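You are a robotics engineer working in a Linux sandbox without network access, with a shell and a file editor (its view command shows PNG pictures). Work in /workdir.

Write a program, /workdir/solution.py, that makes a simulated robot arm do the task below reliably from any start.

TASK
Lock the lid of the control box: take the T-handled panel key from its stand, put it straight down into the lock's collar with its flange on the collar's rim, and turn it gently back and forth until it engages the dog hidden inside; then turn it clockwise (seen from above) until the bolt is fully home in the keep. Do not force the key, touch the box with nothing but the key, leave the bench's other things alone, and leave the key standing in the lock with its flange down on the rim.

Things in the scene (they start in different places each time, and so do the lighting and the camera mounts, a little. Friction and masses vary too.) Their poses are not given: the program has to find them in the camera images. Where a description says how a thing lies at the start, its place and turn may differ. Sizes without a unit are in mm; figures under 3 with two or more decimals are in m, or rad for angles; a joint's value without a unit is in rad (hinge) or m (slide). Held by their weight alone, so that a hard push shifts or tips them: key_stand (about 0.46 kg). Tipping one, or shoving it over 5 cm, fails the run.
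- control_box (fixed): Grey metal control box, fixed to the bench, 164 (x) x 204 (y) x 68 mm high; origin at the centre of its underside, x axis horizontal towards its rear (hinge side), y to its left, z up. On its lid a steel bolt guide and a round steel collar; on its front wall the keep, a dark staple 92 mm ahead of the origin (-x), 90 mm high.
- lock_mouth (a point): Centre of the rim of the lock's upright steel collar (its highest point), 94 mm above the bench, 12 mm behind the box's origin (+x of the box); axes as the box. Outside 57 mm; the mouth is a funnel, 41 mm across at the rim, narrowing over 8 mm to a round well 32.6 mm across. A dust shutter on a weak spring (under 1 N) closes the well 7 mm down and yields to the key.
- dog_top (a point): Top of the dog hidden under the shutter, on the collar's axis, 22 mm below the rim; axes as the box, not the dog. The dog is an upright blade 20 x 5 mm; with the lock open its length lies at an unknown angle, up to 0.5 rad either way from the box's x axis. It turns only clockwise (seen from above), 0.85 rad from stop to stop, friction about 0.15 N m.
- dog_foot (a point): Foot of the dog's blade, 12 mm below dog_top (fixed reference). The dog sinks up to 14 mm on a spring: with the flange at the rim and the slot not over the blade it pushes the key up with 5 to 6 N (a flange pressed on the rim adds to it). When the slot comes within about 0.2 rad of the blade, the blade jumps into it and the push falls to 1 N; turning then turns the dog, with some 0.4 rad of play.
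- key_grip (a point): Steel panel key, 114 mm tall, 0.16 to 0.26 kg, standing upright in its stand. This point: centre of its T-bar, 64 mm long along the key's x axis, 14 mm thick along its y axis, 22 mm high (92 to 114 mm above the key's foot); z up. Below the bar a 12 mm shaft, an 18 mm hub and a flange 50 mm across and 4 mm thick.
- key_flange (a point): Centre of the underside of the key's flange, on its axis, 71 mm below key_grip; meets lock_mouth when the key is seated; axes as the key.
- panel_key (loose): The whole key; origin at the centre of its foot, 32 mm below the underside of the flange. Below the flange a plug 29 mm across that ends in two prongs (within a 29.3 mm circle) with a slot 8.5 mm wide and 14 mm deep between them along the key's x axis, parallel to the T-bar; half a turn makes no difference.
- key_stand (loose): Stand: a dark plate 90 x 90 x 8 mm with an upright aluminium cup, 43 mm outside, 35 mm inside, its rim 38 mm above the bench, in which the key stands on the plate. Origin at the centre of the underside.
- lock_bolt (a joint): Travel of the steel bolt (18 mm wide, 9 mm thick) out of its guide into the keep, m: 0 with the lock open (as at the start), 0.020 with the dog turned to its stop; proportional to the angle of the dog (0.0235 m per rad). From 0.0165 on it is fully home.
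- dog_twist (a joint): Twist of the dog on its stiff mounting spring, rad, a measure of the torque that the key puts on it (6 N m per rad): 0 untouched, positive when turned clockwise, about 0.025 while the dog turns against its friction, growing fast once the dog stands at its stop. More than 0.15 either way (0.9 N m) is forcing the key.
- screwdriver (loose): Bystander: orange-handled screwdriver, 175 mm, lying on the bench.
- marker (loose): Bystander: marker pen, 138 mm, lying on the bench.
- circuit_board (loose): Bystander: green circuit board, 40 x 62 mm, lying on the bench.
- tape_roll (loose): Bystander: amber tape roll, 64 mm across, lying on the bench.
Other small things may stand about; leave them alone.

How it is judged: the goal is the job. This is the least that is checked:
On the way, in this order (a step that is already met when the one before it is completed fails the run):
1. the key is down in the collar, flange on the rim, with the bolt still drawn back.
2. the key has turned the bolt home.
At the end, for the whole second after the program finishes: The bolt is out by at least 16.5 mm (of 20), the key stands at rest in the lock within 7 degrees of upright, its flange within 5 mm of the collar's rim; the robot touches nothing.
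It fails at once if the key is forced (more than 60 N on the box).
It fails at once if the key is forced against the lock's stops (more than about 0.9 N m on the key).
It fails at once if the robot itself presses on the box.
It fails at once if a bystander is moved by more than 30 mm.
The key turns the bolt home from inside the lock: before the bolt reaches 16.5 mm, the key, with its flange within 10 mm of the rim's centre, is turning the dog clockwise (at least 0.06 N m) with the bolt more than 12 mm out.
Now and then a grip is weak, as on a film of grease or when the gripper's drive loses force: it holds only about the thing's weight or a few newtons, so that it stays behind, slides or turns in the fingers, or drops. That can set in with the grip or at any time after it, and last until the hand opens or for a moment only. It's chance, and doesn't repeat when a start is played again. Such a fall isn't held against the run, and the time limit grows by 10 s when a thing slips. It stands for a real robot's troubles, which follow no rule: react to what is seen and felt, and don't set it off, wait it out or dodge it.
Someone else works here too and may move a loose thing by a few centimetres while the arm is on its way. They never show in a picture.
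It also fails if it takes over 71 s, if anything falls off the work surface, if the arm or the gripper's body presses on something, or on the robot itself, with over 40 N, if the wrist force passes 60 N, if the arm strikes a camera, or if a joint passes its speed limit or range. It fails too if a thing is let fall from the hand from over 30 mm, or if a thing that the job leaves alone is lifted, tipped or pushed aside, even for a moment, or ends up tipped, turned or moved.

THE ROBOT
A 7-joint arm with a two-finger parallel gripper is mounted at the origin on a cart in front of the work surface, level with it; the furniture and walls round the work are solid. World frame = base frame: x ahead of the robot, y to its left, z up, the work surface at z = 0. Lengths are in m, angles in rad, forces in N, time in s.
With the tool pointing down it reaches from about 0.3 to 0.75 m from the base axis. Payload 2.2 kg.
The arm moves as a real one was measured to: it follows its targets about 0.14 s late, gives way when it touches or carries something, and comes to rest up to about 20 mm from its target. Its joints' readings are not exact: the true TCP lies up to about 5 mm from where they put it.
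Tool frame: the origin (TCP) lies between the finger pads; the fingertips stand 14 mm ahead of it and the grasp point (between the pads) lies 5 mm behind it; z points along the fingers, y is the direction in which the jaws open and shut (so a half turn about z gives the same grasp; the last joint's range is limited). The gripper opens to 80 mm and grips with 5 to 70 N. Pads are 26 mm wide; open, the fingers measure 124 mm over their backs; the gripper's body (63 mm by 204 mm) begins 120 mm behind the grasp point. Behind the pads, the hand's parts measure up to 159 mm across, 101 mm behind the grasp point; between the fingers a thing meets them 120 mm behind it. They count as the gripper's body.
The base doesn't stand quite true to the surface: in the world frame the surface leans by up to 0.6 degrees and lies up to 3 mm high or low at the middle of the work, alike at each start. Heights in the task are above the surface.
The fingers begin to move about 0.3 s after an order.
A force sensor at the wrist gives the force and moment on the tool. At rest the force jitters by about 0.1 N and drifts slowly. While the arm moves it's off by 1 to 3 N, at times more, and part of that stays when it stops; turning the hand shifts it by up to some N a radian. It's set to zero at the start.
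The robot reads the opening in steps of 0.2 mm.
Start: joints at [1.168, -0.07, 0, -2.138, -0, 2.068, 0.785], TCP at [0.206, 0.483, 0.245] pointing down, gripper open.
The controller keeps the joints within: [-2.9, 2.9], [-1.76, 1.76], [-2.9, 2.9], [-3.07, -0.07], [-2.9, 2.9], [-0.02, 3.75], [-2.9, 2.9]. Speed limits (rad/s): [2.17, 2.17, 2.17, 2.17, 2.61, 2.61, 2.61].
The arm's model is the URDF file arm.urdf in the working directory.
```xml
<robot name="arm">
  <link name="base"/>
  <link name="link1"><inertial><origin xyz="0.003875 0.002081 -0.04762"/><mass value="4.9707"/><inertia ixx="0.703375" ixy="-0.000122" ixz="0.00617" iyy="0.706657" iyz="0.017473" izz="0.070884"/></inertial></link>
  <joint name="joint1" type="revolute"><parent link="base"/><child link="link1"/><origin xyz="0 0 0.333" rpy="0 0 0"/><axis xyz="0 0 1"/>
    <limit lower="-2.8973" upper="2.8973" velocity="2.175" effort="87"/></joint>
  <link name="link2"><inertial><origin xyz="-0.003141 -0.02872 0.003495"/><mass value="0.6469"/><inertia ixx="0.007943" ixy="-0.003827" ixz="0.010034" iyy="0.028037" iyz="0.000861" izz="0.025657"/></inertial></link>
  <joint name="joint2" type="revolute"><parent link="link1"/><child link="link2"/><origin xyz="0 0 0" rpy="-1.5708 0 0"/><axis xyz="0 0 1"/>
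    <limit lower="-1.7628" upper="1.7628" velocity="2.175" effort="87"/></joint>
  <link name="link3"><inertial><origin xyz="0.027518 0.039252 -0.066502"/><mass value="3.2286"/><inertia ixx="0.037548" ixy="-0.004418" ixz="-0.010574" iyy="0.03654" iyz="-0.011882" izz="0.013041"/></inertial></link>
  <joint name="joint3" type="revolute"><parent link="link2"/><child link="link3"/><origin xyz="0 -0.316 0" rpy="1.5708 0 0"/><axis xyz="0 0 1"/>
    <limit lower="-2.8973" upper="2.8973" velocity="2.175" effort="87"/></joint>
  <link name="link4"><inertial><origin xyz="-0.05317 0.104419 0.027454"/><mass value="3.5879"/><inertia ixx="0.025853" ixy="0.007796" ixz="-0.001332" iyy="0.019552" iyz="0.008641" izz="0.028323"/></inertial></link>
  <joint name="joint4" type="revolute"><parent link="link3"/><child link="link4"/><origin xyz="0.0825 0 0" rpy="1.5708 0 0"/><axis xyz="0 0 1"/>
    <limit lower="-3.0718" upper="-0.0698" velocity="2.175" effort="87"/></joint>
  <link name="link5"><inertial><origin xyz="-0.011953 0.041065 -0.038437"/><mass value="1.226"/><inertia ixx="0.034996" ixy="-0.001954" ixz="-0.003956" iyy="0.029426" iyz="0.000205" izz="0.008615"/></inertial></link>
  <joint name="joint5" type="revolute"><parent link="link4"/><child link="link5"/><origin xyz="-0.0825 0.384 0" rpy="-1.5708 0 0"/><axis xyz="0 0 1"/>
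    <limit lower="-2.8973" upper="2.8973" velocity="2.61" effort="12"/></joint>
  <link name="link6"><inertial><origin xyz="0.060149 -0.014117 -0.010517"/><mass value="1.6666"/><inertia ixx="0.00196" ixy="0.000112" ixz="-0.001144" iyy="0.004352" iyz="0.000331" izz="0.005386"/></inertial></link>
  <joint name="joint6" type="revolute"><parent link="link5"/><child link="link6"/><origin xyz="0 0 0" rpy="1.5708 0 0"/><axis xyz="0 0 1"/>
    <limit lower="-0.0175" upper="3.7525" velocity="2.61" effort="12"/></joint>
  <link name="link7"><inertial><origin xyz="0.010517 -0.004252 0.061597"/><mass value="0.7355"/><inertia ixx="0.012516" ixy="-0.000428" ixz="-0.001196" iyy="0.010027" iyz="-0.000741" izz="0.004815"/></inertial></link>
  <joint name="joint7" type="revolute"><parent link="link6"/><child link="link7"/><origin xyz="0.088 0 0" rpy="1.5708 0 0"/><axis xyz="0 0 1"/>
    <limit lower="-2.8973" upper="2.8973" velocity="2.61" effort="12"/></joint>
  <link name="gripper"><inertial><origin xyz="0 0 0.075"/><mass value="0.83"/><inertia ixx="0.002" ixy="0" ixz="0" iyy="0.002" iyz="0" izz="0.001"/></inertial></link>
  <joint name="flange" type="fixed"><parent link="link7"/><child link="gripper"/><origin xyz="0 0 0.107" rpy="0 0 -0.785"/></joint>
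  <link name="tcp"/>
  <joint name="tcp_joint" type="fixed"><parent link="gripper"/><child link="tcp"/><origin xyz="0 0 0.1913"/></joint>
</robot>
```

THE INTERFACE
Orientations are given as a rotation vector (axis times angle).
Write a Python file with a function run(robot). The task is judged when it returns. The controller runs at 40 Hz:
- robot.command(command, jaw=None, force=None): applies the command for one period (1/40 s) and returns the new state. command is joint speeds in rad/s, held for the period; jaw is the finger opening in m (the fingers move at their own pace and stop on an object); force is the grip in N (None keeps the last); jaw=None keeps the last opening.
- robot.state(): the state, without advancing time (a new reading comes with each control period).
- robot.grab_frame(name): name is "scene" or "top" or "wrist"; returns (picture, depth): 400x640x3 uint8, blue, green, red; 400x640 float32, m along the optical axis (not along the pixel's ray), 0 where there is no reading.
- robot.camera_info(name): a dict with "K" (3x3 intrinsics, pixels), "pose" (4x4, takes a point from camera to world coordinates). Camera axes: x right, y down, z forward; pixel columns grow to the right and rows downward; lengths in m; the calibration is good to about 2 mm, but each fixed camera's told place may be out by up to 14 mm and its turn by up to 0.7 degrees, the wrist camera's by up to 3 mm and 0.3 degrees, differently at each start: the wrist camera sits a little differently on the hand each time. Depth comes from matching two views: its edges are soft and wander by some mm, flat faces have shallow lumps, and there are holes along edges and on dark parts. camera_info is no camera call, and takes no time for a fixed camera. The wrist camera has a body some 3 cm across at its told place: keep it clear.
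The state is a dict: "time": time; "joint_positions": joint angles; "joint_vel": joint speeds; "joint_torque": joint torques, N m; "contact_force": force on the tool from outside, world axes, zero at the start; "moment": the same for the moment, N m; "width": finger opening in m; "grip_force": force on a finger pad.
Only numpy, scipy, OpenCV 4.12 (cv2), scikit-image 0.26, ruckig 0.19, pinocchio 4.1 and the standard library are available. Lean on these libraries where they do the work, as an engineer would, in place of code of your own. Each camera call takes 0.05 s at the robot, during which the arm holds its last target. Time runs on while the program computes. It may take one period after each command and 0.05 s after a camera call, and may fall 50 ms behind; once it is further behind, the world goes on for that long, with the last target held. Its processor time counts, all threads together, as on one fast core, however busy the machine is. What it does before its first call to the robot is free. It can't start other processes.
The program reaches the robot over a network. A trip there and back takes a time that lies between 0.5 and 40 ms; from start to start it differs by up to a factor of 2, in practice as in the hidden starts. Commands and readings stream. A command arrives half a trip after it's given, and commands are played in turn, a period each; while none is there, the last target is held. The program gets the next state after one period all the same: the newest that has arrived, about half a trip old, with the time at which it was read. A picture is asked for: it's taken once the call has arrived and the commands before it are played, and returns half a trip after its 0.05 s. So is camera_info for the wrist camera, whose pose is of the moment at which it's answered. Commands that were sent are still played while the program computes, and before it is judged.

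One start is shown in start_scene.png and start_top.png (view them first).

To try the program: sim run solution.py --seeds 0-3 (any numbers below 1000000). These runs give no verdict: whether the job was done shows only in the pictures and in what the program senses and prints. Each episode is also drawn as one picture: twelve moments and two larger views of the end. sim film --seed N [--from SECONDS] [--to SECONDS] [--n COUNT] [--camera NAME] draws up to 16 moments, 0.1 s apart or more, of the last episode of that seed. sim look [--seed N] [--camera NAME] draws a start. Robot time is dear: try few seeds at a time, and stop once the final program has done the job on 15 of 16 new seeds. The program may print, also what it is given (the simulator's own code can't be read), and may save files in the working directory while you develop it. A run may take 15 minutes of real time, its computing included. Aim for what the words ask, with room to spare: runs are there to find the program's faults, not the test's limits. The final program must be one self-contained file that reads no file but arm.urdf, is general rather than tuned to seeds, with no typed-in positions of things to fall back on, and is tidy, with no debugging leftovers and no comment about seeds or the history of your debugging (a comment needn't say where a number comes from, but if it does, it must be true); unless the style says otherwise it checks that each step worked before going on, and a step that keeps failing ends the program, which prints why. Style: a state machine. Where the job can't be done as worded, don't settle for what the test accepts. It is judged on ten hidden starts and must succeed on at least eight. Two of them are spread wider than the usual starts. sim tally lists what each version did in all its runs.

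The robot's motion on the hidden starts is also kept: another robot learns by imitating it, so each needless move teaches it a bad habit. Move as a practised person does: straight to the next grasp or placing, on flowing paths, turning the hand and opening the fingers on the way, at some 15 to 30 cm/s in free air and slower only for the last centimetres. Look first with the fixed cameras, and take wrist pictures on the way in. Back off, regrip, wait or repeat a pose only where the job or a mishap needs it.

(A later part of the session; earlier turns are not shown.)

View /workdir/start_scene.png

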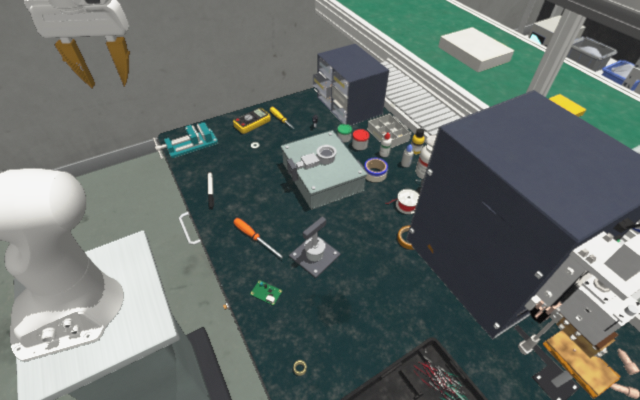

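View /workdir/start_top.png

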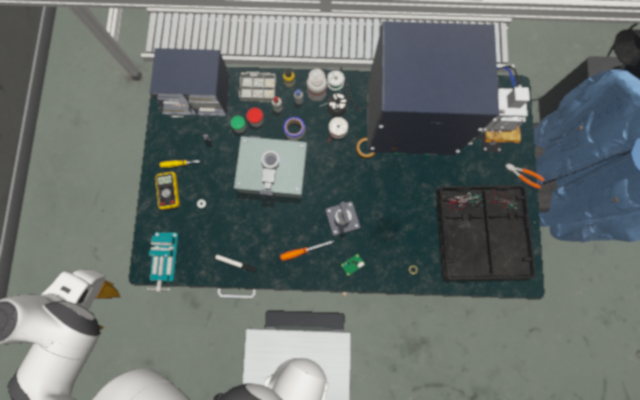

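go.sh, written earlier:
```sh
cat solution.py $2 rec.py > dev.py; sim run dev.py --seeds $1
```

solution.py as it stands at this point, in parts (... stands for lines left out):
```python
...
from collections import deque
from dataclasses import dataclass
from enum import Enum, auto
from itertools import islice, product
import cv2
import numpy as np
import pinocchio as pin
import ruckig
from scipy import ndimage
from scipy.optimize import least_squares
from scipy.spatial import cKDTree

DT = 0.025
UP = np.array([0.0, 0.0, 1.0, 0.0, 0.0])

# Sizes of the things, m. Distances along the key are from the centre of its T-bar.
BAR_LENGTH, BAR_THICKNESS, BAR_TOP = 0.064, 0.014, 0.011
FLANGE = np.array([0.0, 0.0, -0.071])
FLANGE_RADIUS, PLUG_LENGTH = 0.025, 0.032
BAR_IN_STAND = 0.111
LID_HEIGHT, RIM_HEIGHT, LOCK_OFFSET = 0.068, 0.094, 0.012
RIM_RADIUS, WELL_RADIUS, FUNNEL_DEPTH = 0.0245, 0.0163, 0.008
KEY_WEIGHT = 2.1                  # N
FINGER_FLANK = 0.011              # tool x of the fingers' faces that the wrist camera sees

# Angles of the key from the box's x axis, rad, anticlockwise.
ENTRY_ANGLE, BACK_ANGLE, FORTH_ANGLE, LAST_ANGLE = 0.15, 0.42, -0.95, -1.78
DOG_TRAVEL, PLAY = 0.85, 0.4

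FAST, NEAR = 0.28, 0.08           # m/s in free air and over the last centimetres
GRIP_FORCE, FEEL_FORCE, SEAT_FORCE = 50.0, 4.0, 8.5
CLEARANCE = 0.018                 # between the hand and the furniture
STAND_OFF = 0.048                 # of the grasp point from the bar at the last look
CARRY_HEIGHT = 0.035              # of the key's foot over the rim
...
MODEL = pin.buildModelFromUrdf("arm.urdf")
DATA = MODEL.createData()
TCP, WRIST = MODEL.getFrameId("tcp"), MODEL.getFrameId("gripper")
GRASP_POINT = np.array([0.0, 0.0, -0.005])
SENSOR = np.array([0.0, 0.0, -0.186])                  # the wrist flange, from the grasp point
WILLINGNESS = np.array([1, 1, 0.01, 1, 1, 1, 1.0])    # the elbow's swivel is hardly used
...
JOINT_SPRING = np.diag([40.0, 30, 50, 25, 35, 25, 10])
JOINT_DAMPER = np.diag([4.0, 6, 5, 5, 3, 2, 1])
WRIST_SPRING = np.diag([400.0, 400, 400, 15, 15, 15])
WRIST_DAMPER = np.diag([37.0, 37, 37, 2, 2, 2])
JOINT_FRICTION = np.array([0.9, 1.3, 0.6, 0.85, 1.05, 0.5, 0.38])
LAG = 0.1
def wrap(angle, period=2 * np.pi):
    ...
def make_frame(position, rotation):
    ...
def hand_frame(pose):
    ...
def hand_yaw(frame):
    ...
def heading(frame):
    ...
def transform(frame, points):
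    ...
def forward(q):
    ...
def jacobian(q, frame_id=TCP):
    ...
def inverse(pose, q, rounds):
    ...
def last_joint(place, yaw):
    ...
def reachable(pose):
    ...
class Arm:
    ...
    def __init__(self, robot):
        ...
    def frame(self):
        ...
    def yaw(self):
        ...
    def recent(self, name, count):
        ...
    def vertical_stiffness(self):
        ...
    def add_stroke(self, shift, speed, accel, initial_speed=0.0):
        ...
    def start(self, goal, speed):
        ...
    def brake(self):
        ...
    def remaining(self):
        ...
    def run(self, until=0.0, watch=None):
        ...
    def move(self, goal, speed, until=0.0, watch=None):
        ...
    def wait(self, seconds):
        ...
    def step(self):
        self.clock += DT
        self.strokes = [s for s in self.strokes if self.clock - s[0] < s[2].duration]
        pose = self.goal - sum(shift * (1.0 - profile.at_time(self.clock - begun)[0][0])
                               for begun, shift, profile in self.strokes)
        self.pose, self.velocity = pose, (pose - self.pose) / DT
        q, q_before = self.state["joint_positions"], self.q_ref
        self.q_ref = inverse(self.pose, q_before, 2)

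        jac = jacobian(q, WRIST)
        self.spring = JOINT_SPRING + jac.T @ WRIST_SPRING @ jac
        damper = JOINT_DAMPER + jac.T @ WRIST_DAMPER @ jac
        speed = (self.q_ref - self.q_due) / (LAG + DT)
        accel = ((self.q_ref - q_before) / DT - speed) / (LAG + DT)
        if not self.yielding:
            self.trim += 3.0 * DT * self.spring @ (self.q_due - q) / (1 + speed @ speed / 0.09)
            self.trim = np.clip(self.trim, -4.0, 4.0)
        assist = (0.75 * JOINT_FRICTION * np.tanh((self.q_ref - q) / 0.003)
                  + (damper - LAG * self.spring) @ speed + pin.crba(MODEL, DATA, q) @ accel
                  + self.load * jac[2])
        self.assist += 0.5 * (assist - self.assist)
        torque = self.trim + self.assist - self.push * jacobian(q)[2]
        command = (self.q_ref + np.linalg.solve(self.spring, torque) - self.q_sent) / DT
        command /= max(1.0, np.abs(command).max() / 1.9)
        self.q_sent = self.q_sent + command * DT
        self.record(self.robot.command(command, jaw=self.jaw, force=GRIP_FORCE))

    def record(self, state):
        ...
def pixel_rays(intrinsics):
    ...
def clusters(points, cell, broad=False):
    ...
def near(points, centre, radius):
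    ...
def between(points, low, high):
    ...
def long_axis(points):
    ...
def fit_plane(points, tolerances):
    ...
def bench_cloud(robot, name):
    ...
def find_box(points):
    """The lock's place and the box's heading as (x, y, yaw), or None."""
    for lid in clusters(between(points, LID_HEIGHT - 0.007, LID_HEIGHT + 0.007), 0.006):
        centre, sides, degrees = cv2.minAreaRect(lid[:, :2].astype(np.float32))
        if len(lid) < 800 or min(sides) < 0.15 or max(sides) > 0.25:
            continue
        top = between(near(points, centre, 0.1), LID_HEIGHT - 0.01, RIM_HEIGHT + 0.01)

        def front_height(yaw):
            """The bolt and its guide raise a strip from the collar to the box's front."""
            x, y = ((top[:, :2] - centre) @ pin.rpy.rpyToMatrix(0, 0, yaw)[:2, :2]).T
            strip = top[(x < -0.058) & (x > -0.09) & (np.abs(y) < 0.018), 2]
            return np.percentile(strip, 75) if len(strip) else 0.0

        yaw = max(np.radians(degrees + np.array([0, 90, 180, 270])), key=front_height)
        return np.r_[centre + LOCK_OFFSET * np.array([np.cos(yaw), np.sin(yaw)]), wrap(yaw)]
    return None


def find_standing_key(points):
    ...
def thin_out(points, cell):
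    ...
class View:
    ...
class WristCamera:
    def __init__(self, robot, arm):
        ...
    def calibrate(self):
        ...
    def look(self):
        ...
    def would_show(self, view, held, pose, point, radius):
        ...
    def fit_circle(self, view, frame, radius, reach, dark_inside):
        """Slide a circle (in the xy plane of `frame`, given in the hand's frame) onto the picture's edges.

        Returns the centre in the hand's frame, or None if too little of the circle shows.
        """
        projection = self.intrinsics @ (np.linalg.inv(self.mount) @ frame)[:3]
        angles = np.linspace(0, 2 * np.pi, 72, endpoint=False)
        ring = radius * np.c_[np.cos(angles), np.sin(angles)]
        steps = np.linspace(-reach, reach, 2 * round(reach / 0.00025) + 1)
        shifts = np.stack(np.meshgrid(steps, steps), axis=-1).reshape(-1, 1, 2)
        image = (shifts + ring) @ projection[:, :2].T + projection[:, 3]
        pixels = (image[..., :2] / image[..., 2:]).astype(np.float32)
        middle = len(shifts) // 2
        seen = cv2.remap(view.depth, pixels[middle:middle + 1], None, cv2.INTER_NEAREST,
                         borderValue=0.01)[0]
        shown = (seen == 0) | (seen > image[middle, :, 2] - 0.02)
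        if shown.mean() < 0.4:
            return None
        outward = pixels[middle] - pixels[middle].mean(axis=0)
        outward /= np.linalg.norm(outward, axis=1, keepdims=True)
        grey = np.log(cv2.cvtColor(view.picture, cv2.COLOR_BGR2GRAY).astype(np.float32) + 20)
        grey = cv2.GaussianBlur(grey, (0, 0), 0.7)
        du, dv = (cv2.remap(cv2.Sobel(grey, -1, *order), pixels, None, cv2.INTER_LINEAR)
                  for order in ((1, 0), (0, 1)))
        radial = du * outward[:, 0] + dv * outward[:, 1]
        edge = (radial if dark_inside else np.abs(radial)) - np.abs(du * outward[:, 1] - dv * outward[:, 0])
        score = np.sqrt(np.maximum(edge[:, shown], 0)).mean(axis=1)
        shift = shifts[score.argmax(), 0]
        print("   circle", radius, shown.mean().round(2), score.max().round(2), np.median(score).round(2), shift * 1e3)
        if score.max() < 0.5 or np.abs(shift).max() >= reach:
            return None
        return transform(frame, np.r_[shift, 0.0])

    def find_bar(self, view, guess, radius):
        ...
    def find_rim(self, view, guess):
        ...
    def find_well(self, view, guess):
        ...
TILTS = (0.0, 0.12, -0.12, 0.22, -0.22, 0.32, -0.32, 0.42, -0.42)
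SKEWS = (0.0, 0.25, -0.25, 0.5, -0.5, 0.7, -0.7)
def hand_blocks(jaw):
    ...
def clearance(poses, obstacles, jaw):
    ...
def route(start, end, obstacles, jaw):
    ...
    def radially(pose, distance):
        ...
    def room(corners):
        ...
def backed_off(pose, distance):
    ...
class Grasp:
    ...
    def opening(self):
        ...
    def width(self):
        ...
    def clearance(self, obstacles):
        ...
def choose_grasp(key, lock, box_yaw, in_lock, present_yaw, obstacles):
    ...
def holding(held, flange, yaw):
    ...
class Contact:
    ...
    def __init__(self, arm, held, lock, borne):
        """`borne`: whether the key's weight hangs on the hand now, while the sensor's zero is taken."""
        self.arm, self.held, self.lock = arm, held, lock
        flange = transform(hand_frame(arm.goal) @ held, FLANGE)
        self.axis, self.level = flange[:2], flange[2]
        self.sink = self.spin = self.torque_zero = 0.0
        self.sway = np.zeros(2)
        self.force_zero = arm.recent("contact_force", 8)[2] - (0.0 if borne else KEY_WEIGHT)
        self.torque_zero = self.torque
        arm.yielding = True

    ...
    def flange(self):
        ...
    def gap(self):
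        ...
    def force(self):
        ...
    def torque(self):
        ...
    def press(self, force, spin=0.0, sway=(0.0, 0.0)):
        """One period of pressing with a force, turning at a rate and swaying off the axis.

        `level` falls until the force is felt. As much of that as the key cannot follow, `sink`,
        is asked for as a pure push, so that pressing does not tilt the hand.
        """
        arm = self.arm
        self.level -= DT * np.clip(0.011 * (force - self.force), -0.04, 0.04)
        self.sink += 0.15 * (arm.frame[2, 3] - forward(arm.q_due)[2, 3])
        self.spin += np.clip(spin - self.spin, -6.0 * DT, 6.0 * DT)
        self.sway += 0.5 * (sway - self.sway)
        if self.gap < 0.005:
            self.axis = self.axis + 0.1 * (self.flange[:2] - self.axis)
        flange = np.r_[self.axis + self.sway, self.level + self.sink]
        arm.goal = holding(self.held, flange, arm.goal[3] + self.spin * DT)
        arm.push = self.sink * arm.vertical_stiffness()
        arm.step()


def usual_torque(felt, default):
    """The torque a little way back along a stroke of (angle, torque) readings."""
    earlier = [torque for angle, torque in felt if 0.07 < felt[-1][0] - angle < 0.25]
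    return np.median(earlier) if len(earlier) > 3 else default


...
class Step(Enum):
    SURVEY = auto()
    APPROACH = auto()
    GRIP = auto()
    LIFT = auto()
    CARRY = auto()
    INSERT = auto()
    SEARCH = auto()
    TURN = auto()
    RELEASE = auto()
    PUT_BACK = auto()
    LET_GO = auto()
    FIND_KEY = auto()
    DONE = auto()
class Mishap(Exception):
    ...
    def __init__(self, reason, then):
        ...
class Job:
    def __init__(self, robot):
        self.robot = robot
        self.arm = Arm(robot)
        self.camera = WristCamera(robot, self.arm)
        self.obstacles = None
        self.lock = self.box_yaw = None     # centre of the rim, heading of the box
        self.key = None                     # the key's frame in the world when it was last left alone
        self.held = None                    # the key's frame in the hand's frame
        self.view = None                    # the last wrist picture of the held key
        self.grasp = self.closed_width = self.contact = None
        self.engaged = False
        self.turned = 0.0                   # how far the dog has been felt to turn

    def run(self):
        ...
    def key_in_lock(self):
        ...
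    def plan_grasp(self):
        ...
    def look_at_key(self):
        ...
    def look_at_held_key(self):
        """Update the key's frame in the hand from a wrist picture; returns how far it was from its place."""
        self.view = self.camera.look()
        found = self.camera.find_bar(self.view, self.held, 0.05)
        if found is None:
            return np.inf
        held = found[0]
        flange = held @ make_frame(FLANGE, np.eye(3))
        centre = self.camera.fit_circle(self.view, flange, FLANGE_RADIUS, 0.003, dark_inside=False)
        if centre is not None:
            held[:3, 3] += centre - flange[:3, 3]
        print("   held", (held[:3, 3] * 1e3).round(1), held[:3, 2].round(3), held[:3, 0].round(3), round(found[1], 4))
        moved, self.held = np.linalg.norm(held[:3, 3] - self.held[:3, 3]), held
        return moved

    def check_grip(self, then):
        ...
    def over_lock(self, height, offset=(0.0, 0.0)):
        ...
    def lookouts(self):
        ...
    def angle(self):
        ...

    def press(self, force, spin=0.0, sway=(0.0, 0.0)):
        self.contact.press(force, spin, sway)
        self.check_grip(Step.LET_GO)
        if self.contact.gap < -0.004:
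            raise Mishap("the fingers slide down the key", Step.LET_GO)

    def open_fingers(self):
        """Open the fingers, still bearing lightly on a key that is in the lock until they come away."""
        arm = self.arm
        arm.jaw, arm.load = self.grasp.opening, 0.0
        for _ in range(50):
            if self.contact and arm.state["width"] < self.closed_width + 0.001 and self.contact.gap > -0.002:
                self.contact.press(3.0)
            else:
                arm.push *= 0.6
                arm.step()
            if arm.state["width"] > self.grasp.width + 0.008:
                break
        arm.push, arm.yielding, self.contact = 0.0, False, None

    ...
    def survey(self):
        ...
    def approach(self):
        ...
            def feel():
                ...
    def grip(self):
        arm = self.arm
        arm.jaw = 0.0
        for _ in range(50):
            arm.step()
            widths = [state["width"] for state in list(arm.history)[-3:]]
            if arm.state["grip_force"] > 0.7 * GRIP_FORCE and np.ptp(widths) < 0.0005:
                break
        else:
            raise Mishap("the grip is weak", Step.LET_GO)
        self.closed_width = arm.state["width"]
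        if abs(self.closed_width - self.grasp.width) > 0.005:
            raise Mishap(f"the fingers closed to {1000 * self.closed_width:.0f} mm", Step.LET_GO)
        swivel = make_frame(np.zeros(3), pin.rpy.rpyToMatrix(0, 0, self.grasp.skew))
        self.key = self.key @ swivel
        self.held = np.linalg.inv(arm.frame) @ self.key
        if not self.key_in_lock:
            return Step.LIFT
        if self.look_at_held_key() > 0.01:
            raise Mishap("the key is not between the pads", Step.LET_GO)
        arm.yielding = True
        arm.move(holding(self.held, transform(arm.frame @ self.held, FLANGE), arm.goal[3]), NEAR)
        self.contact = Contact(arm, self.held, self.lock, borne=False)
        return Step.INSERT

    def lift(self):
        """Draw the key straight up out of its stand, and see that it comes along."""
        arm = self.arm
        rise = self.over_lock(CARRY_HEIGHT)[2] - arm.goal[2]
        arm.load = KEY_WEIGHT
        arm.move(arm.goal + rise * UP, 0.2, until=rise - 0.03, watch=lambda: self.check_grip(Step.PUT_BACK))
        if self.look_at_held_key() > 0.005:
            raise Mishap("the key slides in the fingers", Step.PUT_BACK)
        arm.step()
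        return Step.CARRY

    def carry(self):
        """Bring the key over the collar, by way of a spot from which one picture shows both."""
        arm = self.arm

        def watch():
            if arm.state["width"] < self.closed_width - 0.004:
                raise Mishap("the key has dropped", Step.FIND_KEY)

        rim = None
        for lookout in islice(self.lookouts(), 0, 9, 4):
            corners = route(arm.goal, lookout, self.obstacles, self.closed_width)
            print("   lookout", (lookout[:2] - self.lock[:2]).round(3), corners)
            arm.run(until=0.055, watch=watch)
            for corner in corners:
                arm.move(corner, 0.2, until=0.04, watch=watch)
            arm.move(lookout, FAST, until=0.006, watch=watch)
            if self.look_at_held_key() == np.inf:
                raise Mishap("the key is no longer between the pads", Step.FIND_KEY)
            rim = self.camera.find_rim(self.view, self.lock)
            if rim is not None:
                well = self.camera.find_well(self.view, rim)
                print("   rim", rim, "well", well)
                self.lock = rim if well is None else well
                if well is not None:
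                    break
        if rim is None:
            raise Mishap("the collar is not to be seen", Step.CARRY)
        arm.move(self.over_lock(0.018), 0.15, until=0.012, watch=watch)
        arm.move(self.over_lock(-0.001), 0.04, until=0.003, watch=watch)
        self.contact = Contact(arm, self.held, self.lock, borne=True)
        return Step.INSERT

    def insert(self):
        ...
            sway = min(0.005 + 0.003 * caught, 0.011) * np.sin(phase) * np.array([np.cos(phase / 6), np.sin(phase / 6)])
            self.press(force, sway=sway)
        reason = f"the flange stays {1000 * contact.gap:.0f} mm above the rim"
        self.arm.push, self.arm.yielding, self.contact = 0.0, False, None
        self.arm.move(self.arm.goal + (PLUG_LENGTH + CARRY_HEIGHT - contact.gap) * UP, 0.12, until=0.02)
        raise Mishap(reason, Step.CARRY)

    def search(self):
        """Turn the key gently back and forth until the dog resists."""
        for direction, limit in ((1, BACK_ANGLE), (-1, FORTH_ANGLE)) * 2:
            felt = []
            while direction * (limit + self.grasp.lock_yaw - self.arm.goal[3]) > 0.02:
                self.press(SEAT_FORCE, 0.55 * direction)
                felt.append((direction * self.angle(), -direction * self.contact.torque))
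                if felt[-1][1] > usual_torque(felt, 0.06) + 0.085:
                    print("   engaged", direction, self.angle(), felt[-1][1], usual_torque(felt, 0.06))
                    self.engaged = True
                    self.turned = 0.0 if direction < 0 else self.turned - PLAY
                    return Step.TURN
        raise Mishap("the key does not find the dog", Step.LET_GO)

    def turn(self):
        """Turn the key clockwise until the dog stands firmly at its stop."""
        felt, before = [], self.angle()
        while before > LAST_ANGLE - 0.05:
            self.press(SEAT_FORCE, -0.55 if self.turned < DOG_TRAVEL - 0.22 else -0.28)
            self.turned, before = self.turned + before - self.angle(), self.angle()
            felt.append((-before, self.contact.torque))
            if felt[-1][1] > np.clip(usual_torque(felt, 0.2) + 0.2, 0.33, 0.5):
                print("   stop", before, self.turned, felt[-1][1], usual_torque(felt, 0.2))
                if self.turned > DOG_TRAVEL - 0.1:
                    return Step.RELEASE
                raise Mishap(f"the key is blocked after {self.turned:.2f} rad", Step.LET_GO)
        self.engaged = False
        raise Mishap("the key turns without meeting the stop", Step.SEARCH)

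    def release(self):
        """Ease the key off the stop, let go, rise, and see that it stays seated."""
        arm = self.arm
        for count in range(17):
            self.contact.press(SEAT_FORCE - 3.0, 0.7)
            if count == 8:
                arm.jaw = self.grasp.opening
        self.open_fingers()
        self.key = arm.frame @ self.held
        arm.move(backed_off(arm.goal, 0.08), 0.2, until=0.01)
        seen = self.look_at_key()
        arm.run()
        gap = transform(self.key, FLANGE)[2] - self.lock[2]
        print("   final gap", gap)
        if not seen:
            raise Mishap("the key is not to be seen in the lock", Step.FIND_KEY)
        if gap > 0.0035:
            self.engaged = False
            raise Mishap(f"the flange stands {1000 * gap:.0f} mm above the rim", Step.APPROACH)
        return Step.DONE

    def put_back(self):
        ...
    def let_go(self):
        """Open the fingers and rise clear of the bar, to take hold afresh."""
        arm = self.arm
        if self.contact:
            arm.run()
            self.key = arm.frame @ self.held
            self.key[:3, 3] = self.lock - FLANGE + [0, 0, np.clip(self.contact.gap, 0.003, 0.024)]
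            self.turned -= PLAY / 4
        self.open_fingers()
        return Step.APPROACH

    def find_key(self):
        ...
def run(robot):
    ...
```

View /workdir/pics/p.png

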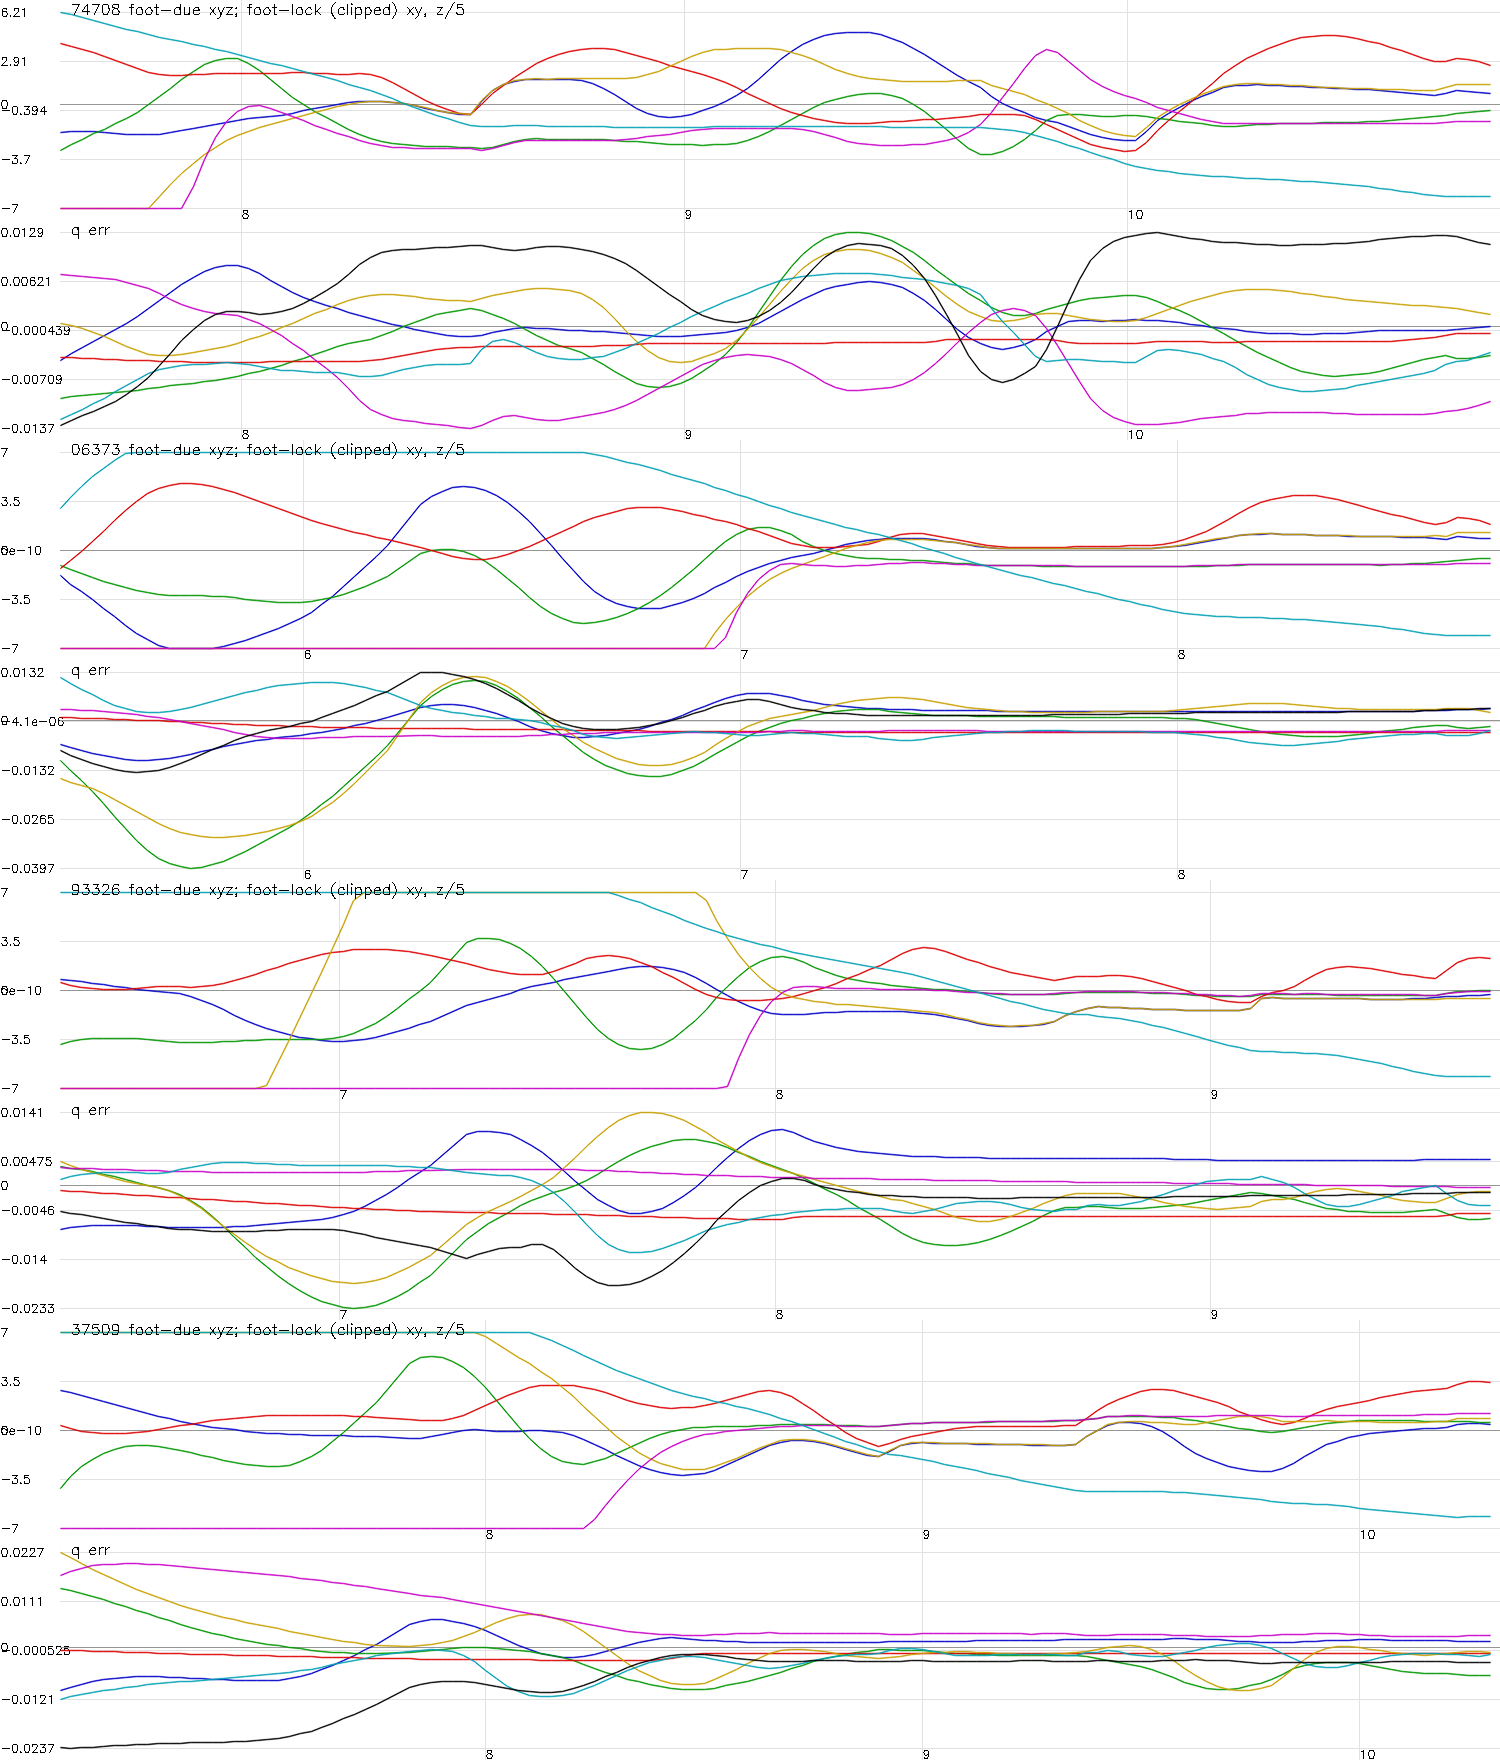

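```bash
cd /workdir; cat > ed.py <<'E'
class Ed:
    def __init__(s,f='solution.py'):s.f=f;s.s=open(f).read()
    def sub(s,a,b):
        assert s.s.count(a)==1,(s.s.count(a),a);s.s=s.s.replace(a,b)
    def span(s,a,b,new):
        i=s.s.index(a);j=s.s.index(b,i);s.s=s.s[:i]+new+s.s[j:]
    def save(s):open(s.f,'w').write(s.s)
E
python3 - <<'E'
from ed import Ed
e=Ed()
e.sub("0.75 * JOINT_FRICTION","0.88 * JOINT_FRICTION")
e.sub("        self.sway = np.zeros(2)\n","        self.offset, self.offset_due, self.aim = np.zeros(2), np.zeros(2), np.zeros(2)\n")
e.span("        self.level -= DT * np.clip(0.011","        arm.goal = holding(self.held, flange, arm",'''        seated = self.gap < 0.004
        miss = transform(arm.frame @ self.held, FOOT) - transform(forward(arm.q_due) @ self.held, FOOT)
        self.level -= DT * np.clip((0.007 if seated else 0.011) * (force - self.force), -0.04, 0.04)
        self.sink += 0.15 * miss[2]
        self.spin += np.clip(spin - self.spin, -6.0 * DT, 6.0 * DT)
        if seated:
            self.axis = self.axis + 0.1 * (self.flange[:2] - self.axis - self.offset_due)
        elif not np.any(sway):
            self.aim = np.clip(self.aim - 0.15 * (miss[:2] + self.offset_due), -0.005, 0.005)
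        self.offset += 0.6 * (self.aim + sway - self.offset)
        self.offset_due += (self.offset - self.offset_due) * DT / (LAG + 1.5 * DT)
        flange = np.r_[self.axis + self.offset, self.level + self.sink]
''')
e.sub("self.axis = self.axis + 0.1 * (self.flange[:2] - self.axis - self.offset_due)","self.axis = self.axis + 0.1 * (self.flange[:2] - self.axis - self.offset)")
e.sub("is asked for as a pure push, so that pressing does not tilt the hand.\n","is asked for as a pure push, so that pressing does not tilt the hand. On the way down,\n        `aim` keeps the key's foot on the axis; once the key is seated, the axis follows the key.\n")
e.sub("FLANGE = np.array([0.0, 0.0, -0.071])\n","FLANGE, FOOT = np.array([0.0, 0.0, -0.071]), np.array([0.0, 0.0, -0.103])\n")
e.sub("""        arm.move(self.over_lock(0.018), 0.15, until=0.012, watch=watch)
        arm.move(self.over_lock(-0.001), 0.04, until=0.003, watch=watch)
""","""        arm.move(self.over_lock(0.02), 0.15, until=0.012, watch=watch)
        arm.move(self.over_lock(0.008), 0.04, until=0.003, watch=watch)
""")
e.span("    def search(self)","    def release(self)",'''    def search(self):
        """Turn the key gently back and forth until the dog resists a clockwise stroke."""
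        for direction, limit in ((1, BACK_ANGLE), (-1, FORTH_ANGLE)) * 2:
            felt = []
            while direction * (limit + self.grasp.lock_yaw - self.arm.goal[3]) > 0.02:
                self.press(SEAT_FORCE, 0.55 * direction)
                if direction * self.contact.spin <= 0 or direction * self.arm.yaw_rate < 0.05 and not felt:
                    continue
                felt.append((direction * self.angle(), -direction * self.contact.torque))
                usual = usual_torque(felt, FREE_TORQUE)
                if felt[-1][1] > usual + 0.085:
                    print("   resists", direction, self.angle(), felt[-1][1], usual)
                    if direction > 0:
                        break
                    self.contact.torque_zero += usual - FREE_TORQUE
                    self.engaged = True
                    return Step.TURN
        raise Mishap("the key does not find the dog", Step.LET_GO)

    def turn(self):
        """Turn the key clockwise until the dog stands firmly at its stop."""
        felt, before = [], self.angle()
        while before > LAST_ANGLE - 0.05:
            self.press(SEAT_FORCE, -0.55 if self.turned < DOG_TRAVEL - 0.18 else -0.3)
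            self.turned, before = self.turned + before - self.angle(), self.angle()
            felt.append((-before, self.contact.torque))
            if felt[-1][1] > np.clip(usual_torque(felt, 0.22) + 0.18, 0.34, 0.5):
                print("   stop", before, self.turned, felt[-1][1], usual_torque(felt, 0.22))
                again, self.blocked_at = abs(before - self.blocked_at) < 0.08, before
                if self.turned > DOG_TRAVEL - 0.1 or (again and before < 0.3 - DOG_TRAVEL):
                    return Step.RELEASE
                self.turned -= self.ease_off()
                raise Mishap("the key is blocked short of the dog's full travel", Step.TURN)
        self.engaged, self.turned = False, 0.0
        raise Mishap("the key turns without meeting the stop", Step.SEARCH)

''')
e.sub("""                if direction * self.contact.spin <= 0 or direction * self.arm.yaw_rate < 0.05 and not felt:
                    continue
""","""                if direction * self.contact.spin < 0.3:
                    continue
""")
e.sub('''    """The torque a little way back along a stroke of (angle, torque) readings."""
    earlier = [torque for angle, torque in felt if 0.07 < felt[-1][0] - angle < 0.25]''','''    """The torque a little way back along a stroke of (angle, torque) readings, its start left out."""
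    earlier = [torque for angle, torque in felt if 0.07 < felt[-1][0] - angle < 0.25 and angle > felt[0][0] + 0.07]''')
e.sub("        self.engaged = False\n        self.turned = 0.0 ","        self.engaged, self.blocked_at = False, np.inf\n        self.turned = 0.0 ")
e.sub("DOG_TRAVEL, PLAY = 0.85, 0.4","DOG_TRAVEL = 0.85\nFREE_TORQUE = 0.05                # N m that the key takes without the dog")
e.sub("            self.turned -= PLAY / 4\n","")
e.sub('''    def open_fingers(self):''','''    def ease_off(self, periods=10):
        """Turn back within the dog's play; returns the angle."""
        before = self.angle()
        for _ in range(periods):
            self.contact.press(SEAT_FORCE - 3.0, 0.7)
        return self.angle() - before

    def open_fingers(self):''')
e.sub('''        for count in range(17):
            self.contact.press(SEAT_FORCE - 3.0, 0.7)
            if count == 8:
                arm.jaw = self.grasp.opening
''','''        self.ease_off()
        arm.jaw = self.grasp.opening
        self.ease_off(6)
''')
e.sub("        if self.look_at_held_key() > 0.005:\n","        moved = self.look_at_held_key()\n        if moved is None or abs(moved[2]) > 0.004 or np.linalg.norm(moved) > 0.01:\n")
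e.sub("        if self.look_at_held_key() > 0.01:\n","        if self.look_at_held_key() is None:\n")
e.sub("self.look_at_held_key() == np.inf","self.look_at_held_key() is None")
e.sub("            return np.inf\n","            return None\n")
e.sub("returns how far it was from its place.","returns its shift in the key's axes, or None.")
e.sub("moved, self.held = np.linalg.norm(held[:3, 3] - self.held[:3, 3]), held","moved, self.held = (held[:3, 3] - self.held[:3, 3]) @ held[:3, :3], held")
e.save()
E
sh go.sh 9-16 > out.txt; grep -v "circle\|survey\|drawn\|lookout\|SURVEY\|GRIP$\|LIFT$\|CARRY$\|printed" out.txt | sed 's/np.float64//g' | cut -c1-190
```

```text
seed 9: ran (20.72 s, 0.05 s of it while the program computed)
  peaks (forces smoothed over 0.04 s; joint_speed as a share of its limit): {'wrist_N': 7.6, 'joint_speed': 0.4}
      0.2 s  APPROACH
       grasp Grasp(pose=array([ 0.53108425, -0.14462044,  0.111     ,  0.82193896,  0.        ]), by_ends=False, skew=0.0, lock_yaw=(0.010599772810449215), room=(0.08893434639239305))
       key [ 0.5337 -0.144   0.1108] 0.739 [0.002 0.001] 0.0593 [0. 0. 0.]
       key [ 0.5336 -0.1444  0.1109] 0.731 [0. 0.] 0.0597 [0. 0. 0.]
       held [-0.  -0.3 -1. ] [ 0.006  0.    -1.   ] [ 1.    -0.001  0.006] 0.0601
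       held [-0.5  0.1 -1. ] [ 0.009  0.    -1.   ] [1.    0.004 0.009] 0.0601
       rim [0.63539661 0.17749387 0.09279472] well [0.63614661 0.17849387 0.09279472]
      7.5 s  INSERT
       caught 0.0101 [0.0012 0.0007 0.0101]
       freed 1.8999999999999972 0.0059 [-0.0046  0.0042  0.0059]
       seated -0.0021 [-0.0001  0.0017 -0.0021]
     11.1 s  SEARCH
     11.4 s  SEARCH failed: the fingers slide down the key
     11.4 s  LET_GO
     12.0 s  APPROACH
       grasp Grasp(pose=array([0.63614661, 0.17849387, 0.16679472, 0.3024184 , 0.        ]), by_ends=False, skew=0.0, lock_yaw=(0.010599772810449104), room=(1.0))
       key [0.6346 0.1793 0.1644] 0.331 [-0.006 -0.   ] 0.0605 [0. 0. 0.]
       key [0.6347 0.1792 0.1642] 0.332 [-0.008 -0.001] 0.0607 [0. 0. 0.]
       held [ 0.3 -0.3 -0.5] [ 0.001 -0.001 -1.   ] [1.    0.003 0.001] 0.0598
     14.2 s  INSERT
       seated 0.0005 [-0.0009  0.0011  0.0005]
     14.6 s  SEARCH
       resists -1 0.10735173118921676 0.13735580813069162 0.04023468422607737
     15.7 s  TURN
       stop -0.8569141522438555 0.9642658834330721 0.4432312714130582 0.2534124743455119
     17.8 s  RELEASE
       key [0.6358 0.1777 0.1642] -0.637 [-0.006  0.005] 0.0612 [0. 0. 0.]
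       final gap 0.00045083679361665463
    The bolt is home and the key stands in the lock.
    log 33001
seed 10: ran (15.27 s)
  peaks (forces smoothed over 0.04 s; joint_speed as a share of its limit): {'wrist_N': 7.62, 'joint_speed': 0.51}
      0.2 s  APPROACH
       grasp Grasp(pose=array([ 0.47556561, -0.07733365,  0.111     ,  0.73353549,  0.        ]), by_ends=False, skew=0.0, lock_yaw=(2.7230182987398592), room=(1.0))
       key [ 0.4748 -0.0805  0.1085] -2.505 [-0.002 -0.001] 0.0598 [0. 0. 0.]
       key [ 0.4748 -0.081   0.1085] -2.513 [0.001 0.001] 0.0594 [0. 0. 0.]
       held [ 0.4  0.1 -0.8] [ 0.006  0.001 -1.   ] [-1.    -0.011 -0.006] 0.0608
       held [-0.7 -0.4 -0.8] [ 0.007  0.001 -1.   ] [-1.    -0.007 -0.007] 0.0603
       rim [0.5886839  0.10056641 0.09088788] well [0.5881839  0.10131641 0.09088788]
      7.6 s  INSERT
       seated 0.0007 [0.0004 0.0005 0.0007]
      9.1 s  SEARCH
       resists -1 0.10426433141306335 0.12418784000897097 0.03147384611159665
     10.4 s  TURN
       stop -0.8374126312331032 0.9416769626461665 0.4593531059563265 0.2684049172483436
     12.4 s  RELEASE
       key [0.5887 0.1018 0.1624] -1.082 [-0.     0.012] 0.06 [0. 0. 0.]
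       final gap 0.0005005707849665836
    The bolt is home and the key stands in the lock.
    log 38463
seed 11: ran (18.02 s, 0.05 s of it while the program computed)
  peaks (forces smoothed over 0.04 s; joint_speed as a share of its limit): {'wrist_N': 9.68, 'joint_speed': 0.46}
      0.2 s  APPROACH
       grasp Grasp(pose=array([ 0.50809868, -0.23108163,  0.111     ,  0.38657357,  0.        ]), by_ends=False, skew=0.0, lock_yaw=(2.6773565043481744), room=(0.09515202061005487))
       key [ 0.5239 -0.2247  0.1085] -2.812 [0.002 0.001] 0.0591 [0. 0. 0.]
       key [ 0.5238 -0.2249  0.1094] -2.815 [-0.001 -0.   ] 0.0594 [0. 0. 0.]
       held [ 0.2 -0.2 -0.5] [ 0.006  0.    -1.   ] [-1.    -0.011 -0.006] 0.0609
       held [ 0.2 -0.5 -0.5] [ 0.006  0.    -1.   ] [-1.    -0.009 -0.006] 0.06
       rim [0.52771576 0.12336081 0.0893962 ] well [0.52696576 0.12561081 0.0893962 ]
      8.5 s  INSERT
       seated 0.0012 [ 0.0001 -0.0002  0.0012]
     10.5 s  SEARCH
       resists -1 -0.6351416309009847 0.1725697307845675 0.0638869320330136
     13.2 s  TURN
       stop -1.5587654145041192 0.9236237836031345 0.37845434070101147 0.1978611444203131
     15.2 s  RELEASE
       key [0.5266 0.1258 0.1598] -1.849 [0.005 0.003] 0.0595 [0. 0. 0.]
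       final gap -0.0005944560690848005
    The bolt is home and the key stands in the lock.
    log 72271
seed 12: ran (16.52 s)
  peaks (forces smoothed over 0.04 s; joint_speed as a share of its limit): {'wrist_N': 9.46, 'joint_speed': 0.44}
      0.2 s  APPROACH
       grasp Grasp(pose=array([ 0.48225799, -0.10734409,  0.111     ,  1.46321888,  0.        ]), by_ends=False, skew=0.0, lock_yaw=(2.7572157505604844), room=(1.0))
       key [ 0.4822 -0.1033  0.1134] 1.434 [0.001 0.01 ] 0.0602 [0. 0. 0.]
       key [ 0.482  -0.1033  0.1133] 1.447 [0.001 0.011] 0.0594 [0. 0. 0.]
       held [ 0.2 -0.5 -0.5] [ 0.013 -0.001 -1.   ] [1.    0.005 0.013] 0.0596
       held [-0.1 -0.6 -0.4] [ 0.014 -0.001 -1.   ] [1.    0.006 0.014] 0.0602
       rim [0.59619695 0.14805116 0.09591448] well [0.59594695 0.14855116 0.09591448]
      7.2 s  INSERT
       seated -0.0002 [ 0.0001  0.001  -0.0002]
      9.0 s  SEARCH
       resists -1 -0.6480084619744026 0.14711000131868152 0.04087538602377856
     11.7 s  TURN
       stop -1.5784061536318321 0.9303976916574295 0.35737248335131616 0.14232009503852644
     13.7 s  RELEASE
       key [0.5952 0.1522 0.1668] 1.355 [0.004 0.006] 0.0589 [0. 0. 0.]
       final gap -0.0001101602776899524
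    The bolt is home and the key stands in the lock.
    log 10052
seed 13: ran (17.02 s, 0.05 s of it while the program computed)
  peaks (forces smoothed over 0.04 s; joint_speed as a share of its limit): {'wrist_N': 8.16, 'joint_speed': 0.34}
      0.2 s  APPROACH
       grasp Grasp(pose=array([ 0.6561442 , -0.07604057,  0.111     ,  0.31550743,  0.        ]), by_ends=False, skew=0.0, lock_yaw=(0.08358895338469619), room=(0.036077485082364545))
       key [ 0.6554 -0.0744  0.1112] -2.828 [-0.001 -0.   ] 0.0604 [0.0124 0.0021 0.    ]
       key [ 0.6559 -0.0746  0.112 ] -2.822 [-0.002 -0.001] 0.06 [ 0.0013 -0.0004  0.    ]
       held [-0.9 -0.  -0.8] [-0.001  0.    -1.   ] [-1.    -0.002  0.001] 0.0607
       held [-1.   0.5 -0.8] [-0.001  0.    -1.   ] [-1.    -0.001  0.001] 0.0605
       rim [0.55655456 0.17296715 0.09171491] well [0.55730456 0.17346715 0.09171491]
      7.3 s  INSERT
       seated 0.0013 [ 0.0004 -0.0001  0.0013]
      9.2 s  SEARCH
       resists -1 -0.7705002392577359 0.07693217631969357 -0.020709475673360025
     12.1 s  TURN
       stop -1.7125343970288864 0.9420341577711505 0.3534557112051589 0.16608487467946362
     14.2 s  RELEASE
       key [0.5565 0.1727 0.164 ] 1.706 [0.003 0.004] 0.0614 [0. 0. 0.]
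       final gap 0.0013164225747501063
    The bolt is home and the key stands in the lock.
    log 42971
seed 14: ran (16.09 s, 0.05 s of it while the program computed)
  peaks (forces smoothed over 0.04 s; joint_speed as a share of its limit): {'wrist_N': 7.81, 'joint_speed': 0.48}
      0.2 s  APPROACH
       grasp Grasp(pose=array([ 0.61433042, -0.22278694,  0.111     ,  2.88874951,  0.        ]), by_ends=False, skew=0.0, lock_yaw=(3.3404423034914936), room=(0.043713271033462106))
       key [ 0.6224 -0.2311  0.1122] 2.914 [-0.01   0.002] 0.0594 [0.0054 0.0013 0.    ]
       key [ 0.6218 -0.2309  0.1121] 2.911 [-0.011  0.003] 0.0593 [0. 0. 0.]
       held [-0.1 -0.7 -0.7] [ 0.017 -0.001 -1.   ] [ 1.    -0.002  0.017] 0.0604
       held [-0.7 -0.3 -0.7] [ 0.017 -0.001 -1.   ] [ 1.    -0.005  0.017] 0.0595
       rim [0.6831568  0.18982412 0.09304085] well [0.6821568  0.19032412 0.09304085]
      8.2 s  INSERT
       seated 0.0006 [0.0005 0.0001 0.0006]
      9.7 s  SEARCH
       resists -1 -0.028146950157807993 0.1520278081885742 0.03880473441040105
     11.2 s  TURN
       stop -0.9618716112763668 0.9337246611185588 0.4018915418043862 0.21802721866342212
     13.2 s  RELEASE
       key [0.6827 0.1907 0.1649] 2.548 [-0.011  0.012] 0.0605 [-0.0088 -0.0015  0.    ]
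       final gap 0.0008942961667967458
    The bolt is home and the key stands in the lock.
    log 92425
seed 15: ran (18.14 s, 0.12 s of it while the program computed)
  peaks (forces smoothed over 0.04 s; joint_speed as a share of its limit): {'wrist_N': 7.62, 'joint_speed': 0.44}
      0.2 s  APPROACH
       grasp Grasp(pose=array([ 0.61896746, -0.20151918,  0.111     ,  0.72891967, -0.12      ]), by_ends=False, skew=-0.25, lock_yaw=(2.9796073450243226), room=(0.018857873265489558))
       key [ 0.6229 -0.1998  0.1131] 1.103 [0.005 0.01 ] 0.0591 [0.0032 0.0021 0.    ]
       grasp Grasp(pose=array([ 0.62293157, -0.19983225,  0.11311354,  0.85322195, -0.22      ]), by_ends=False, skew=-0.25, lock_yaw=(2.9796073450243226), room=(0.019164177919054736))
       key [ 0.6229 -0.2003  0.1129] 1.09 [0.005 0.01 ] 0.0589 [-0.0001  0.0011  0.    ]
       held [ 0.8 -0.3 -0.5] [ 0.231 -0.003 -0.973] [0.973 0.011 0.231] 0.0599
       held [ 1.3 -0.3 -0.4] [ 0.229 -0.003 -0.973] [0.973 0.014 0.229] 0.0598
       rim [0.63156567 0.09112336 0.09389767] well [0.63106567 0.09262336 0.09389767]
      9.3 s  INSERT
       seated 0.001 [0.0002 0.0009 0.001 ]
     11.0 s  SEARCH
       resists -1 -0.39998805563637063 0.18415647039516417 0.07318380101612598
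     13.2 s  TURN
       stop -1.3489502575908516 0.948962201954481 0.39100879565249397 0.19545969709325914
     15.3 s  RELEASE
       key [0.6299 0.0907 0.1654] 1.808 [-0.004  0.013] 0.0597 [0. 0. 0.]
       final gap 0.0005459623701981747
    The bolt is home and the key stands in the lock.
    log 85675
seed 16: ran (23.95 s)
  peaks (forces smoothed over 0.04 s; joint_speed as a share of its limit): {'wrist_N': 7.99, 'joint_speed': 0.4}
      0.2 s  APPROACH
       grasp Grasp(pose=array([ 0.41119517, -0.20440581,  0.111     ,  0.62682848,  0.        ]), by_ends=False, skew=0.0, lock_yaw=(0.09876544707089285), room=(1.0))
       key [ 0.4195 -0.2004  0.1118] -2.519 [0.006 0.004] 0.0602 [0. 0. 0.]
       key [ 0.4195 -0.2002  0.1115] -2.525 [0.002 0.001] 0.0596 [0. 0. 0.]
       held [ 0.8  0.  -1. ] [ 0.009  0.    -1.   ] [-1.    -0.013 -0.009] 0.0598
       held [ 0.4  0.  -1. ] [ 0.01  0.   -1.  ] [-1.    -0.011 -0.01 ] 0.0598
       rim [0.51221655 0.06942326 0.09324441] well [0.51246655 0.06992326 0.09324441]
      7.3 s  INSERT
       caught 0.0129 [0.0009 0.0001 0.0129]
       freed 0.6250000000000002 0.0095 [-0.0031 -0.0004  0.0095]
       caught 0.0068 [0.0008 0.0011 0.0068]
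     14.8 s  INSERT failed: the flange stays 7 mm above the rim
       held [ 0.8 -0.1  5.1] [ 0.012  0.    -1.   ] [-1.    -0.013 -0.012] 0.0602
       rim [0.51105392 0.06899355 0.09342323] well [0.51280392 0.07024355 0.09342323]
     16.0 s  INSERT
       seated 0.0005 [0.0009 0.0009 0.0005]
     17.6 s  SEARCH
       resists -1 0.06749530134103046 0.1325092522939033 0.04433223062467621
     19.0 s  TURN
       stop -0.8856341083297655 0.9531294096707958 0.34199865618684183 0.15542803408245212
     21.1 s  RELEASE
       key [0.5137 0.0702 0.1652] 2.538 [-0.001  0.003] 0.0601 [0. 0. 0.]
       final gap 0.0008230401455631559
    The bolt is home and the key stands in the lock.
    log 22130
8 run
```

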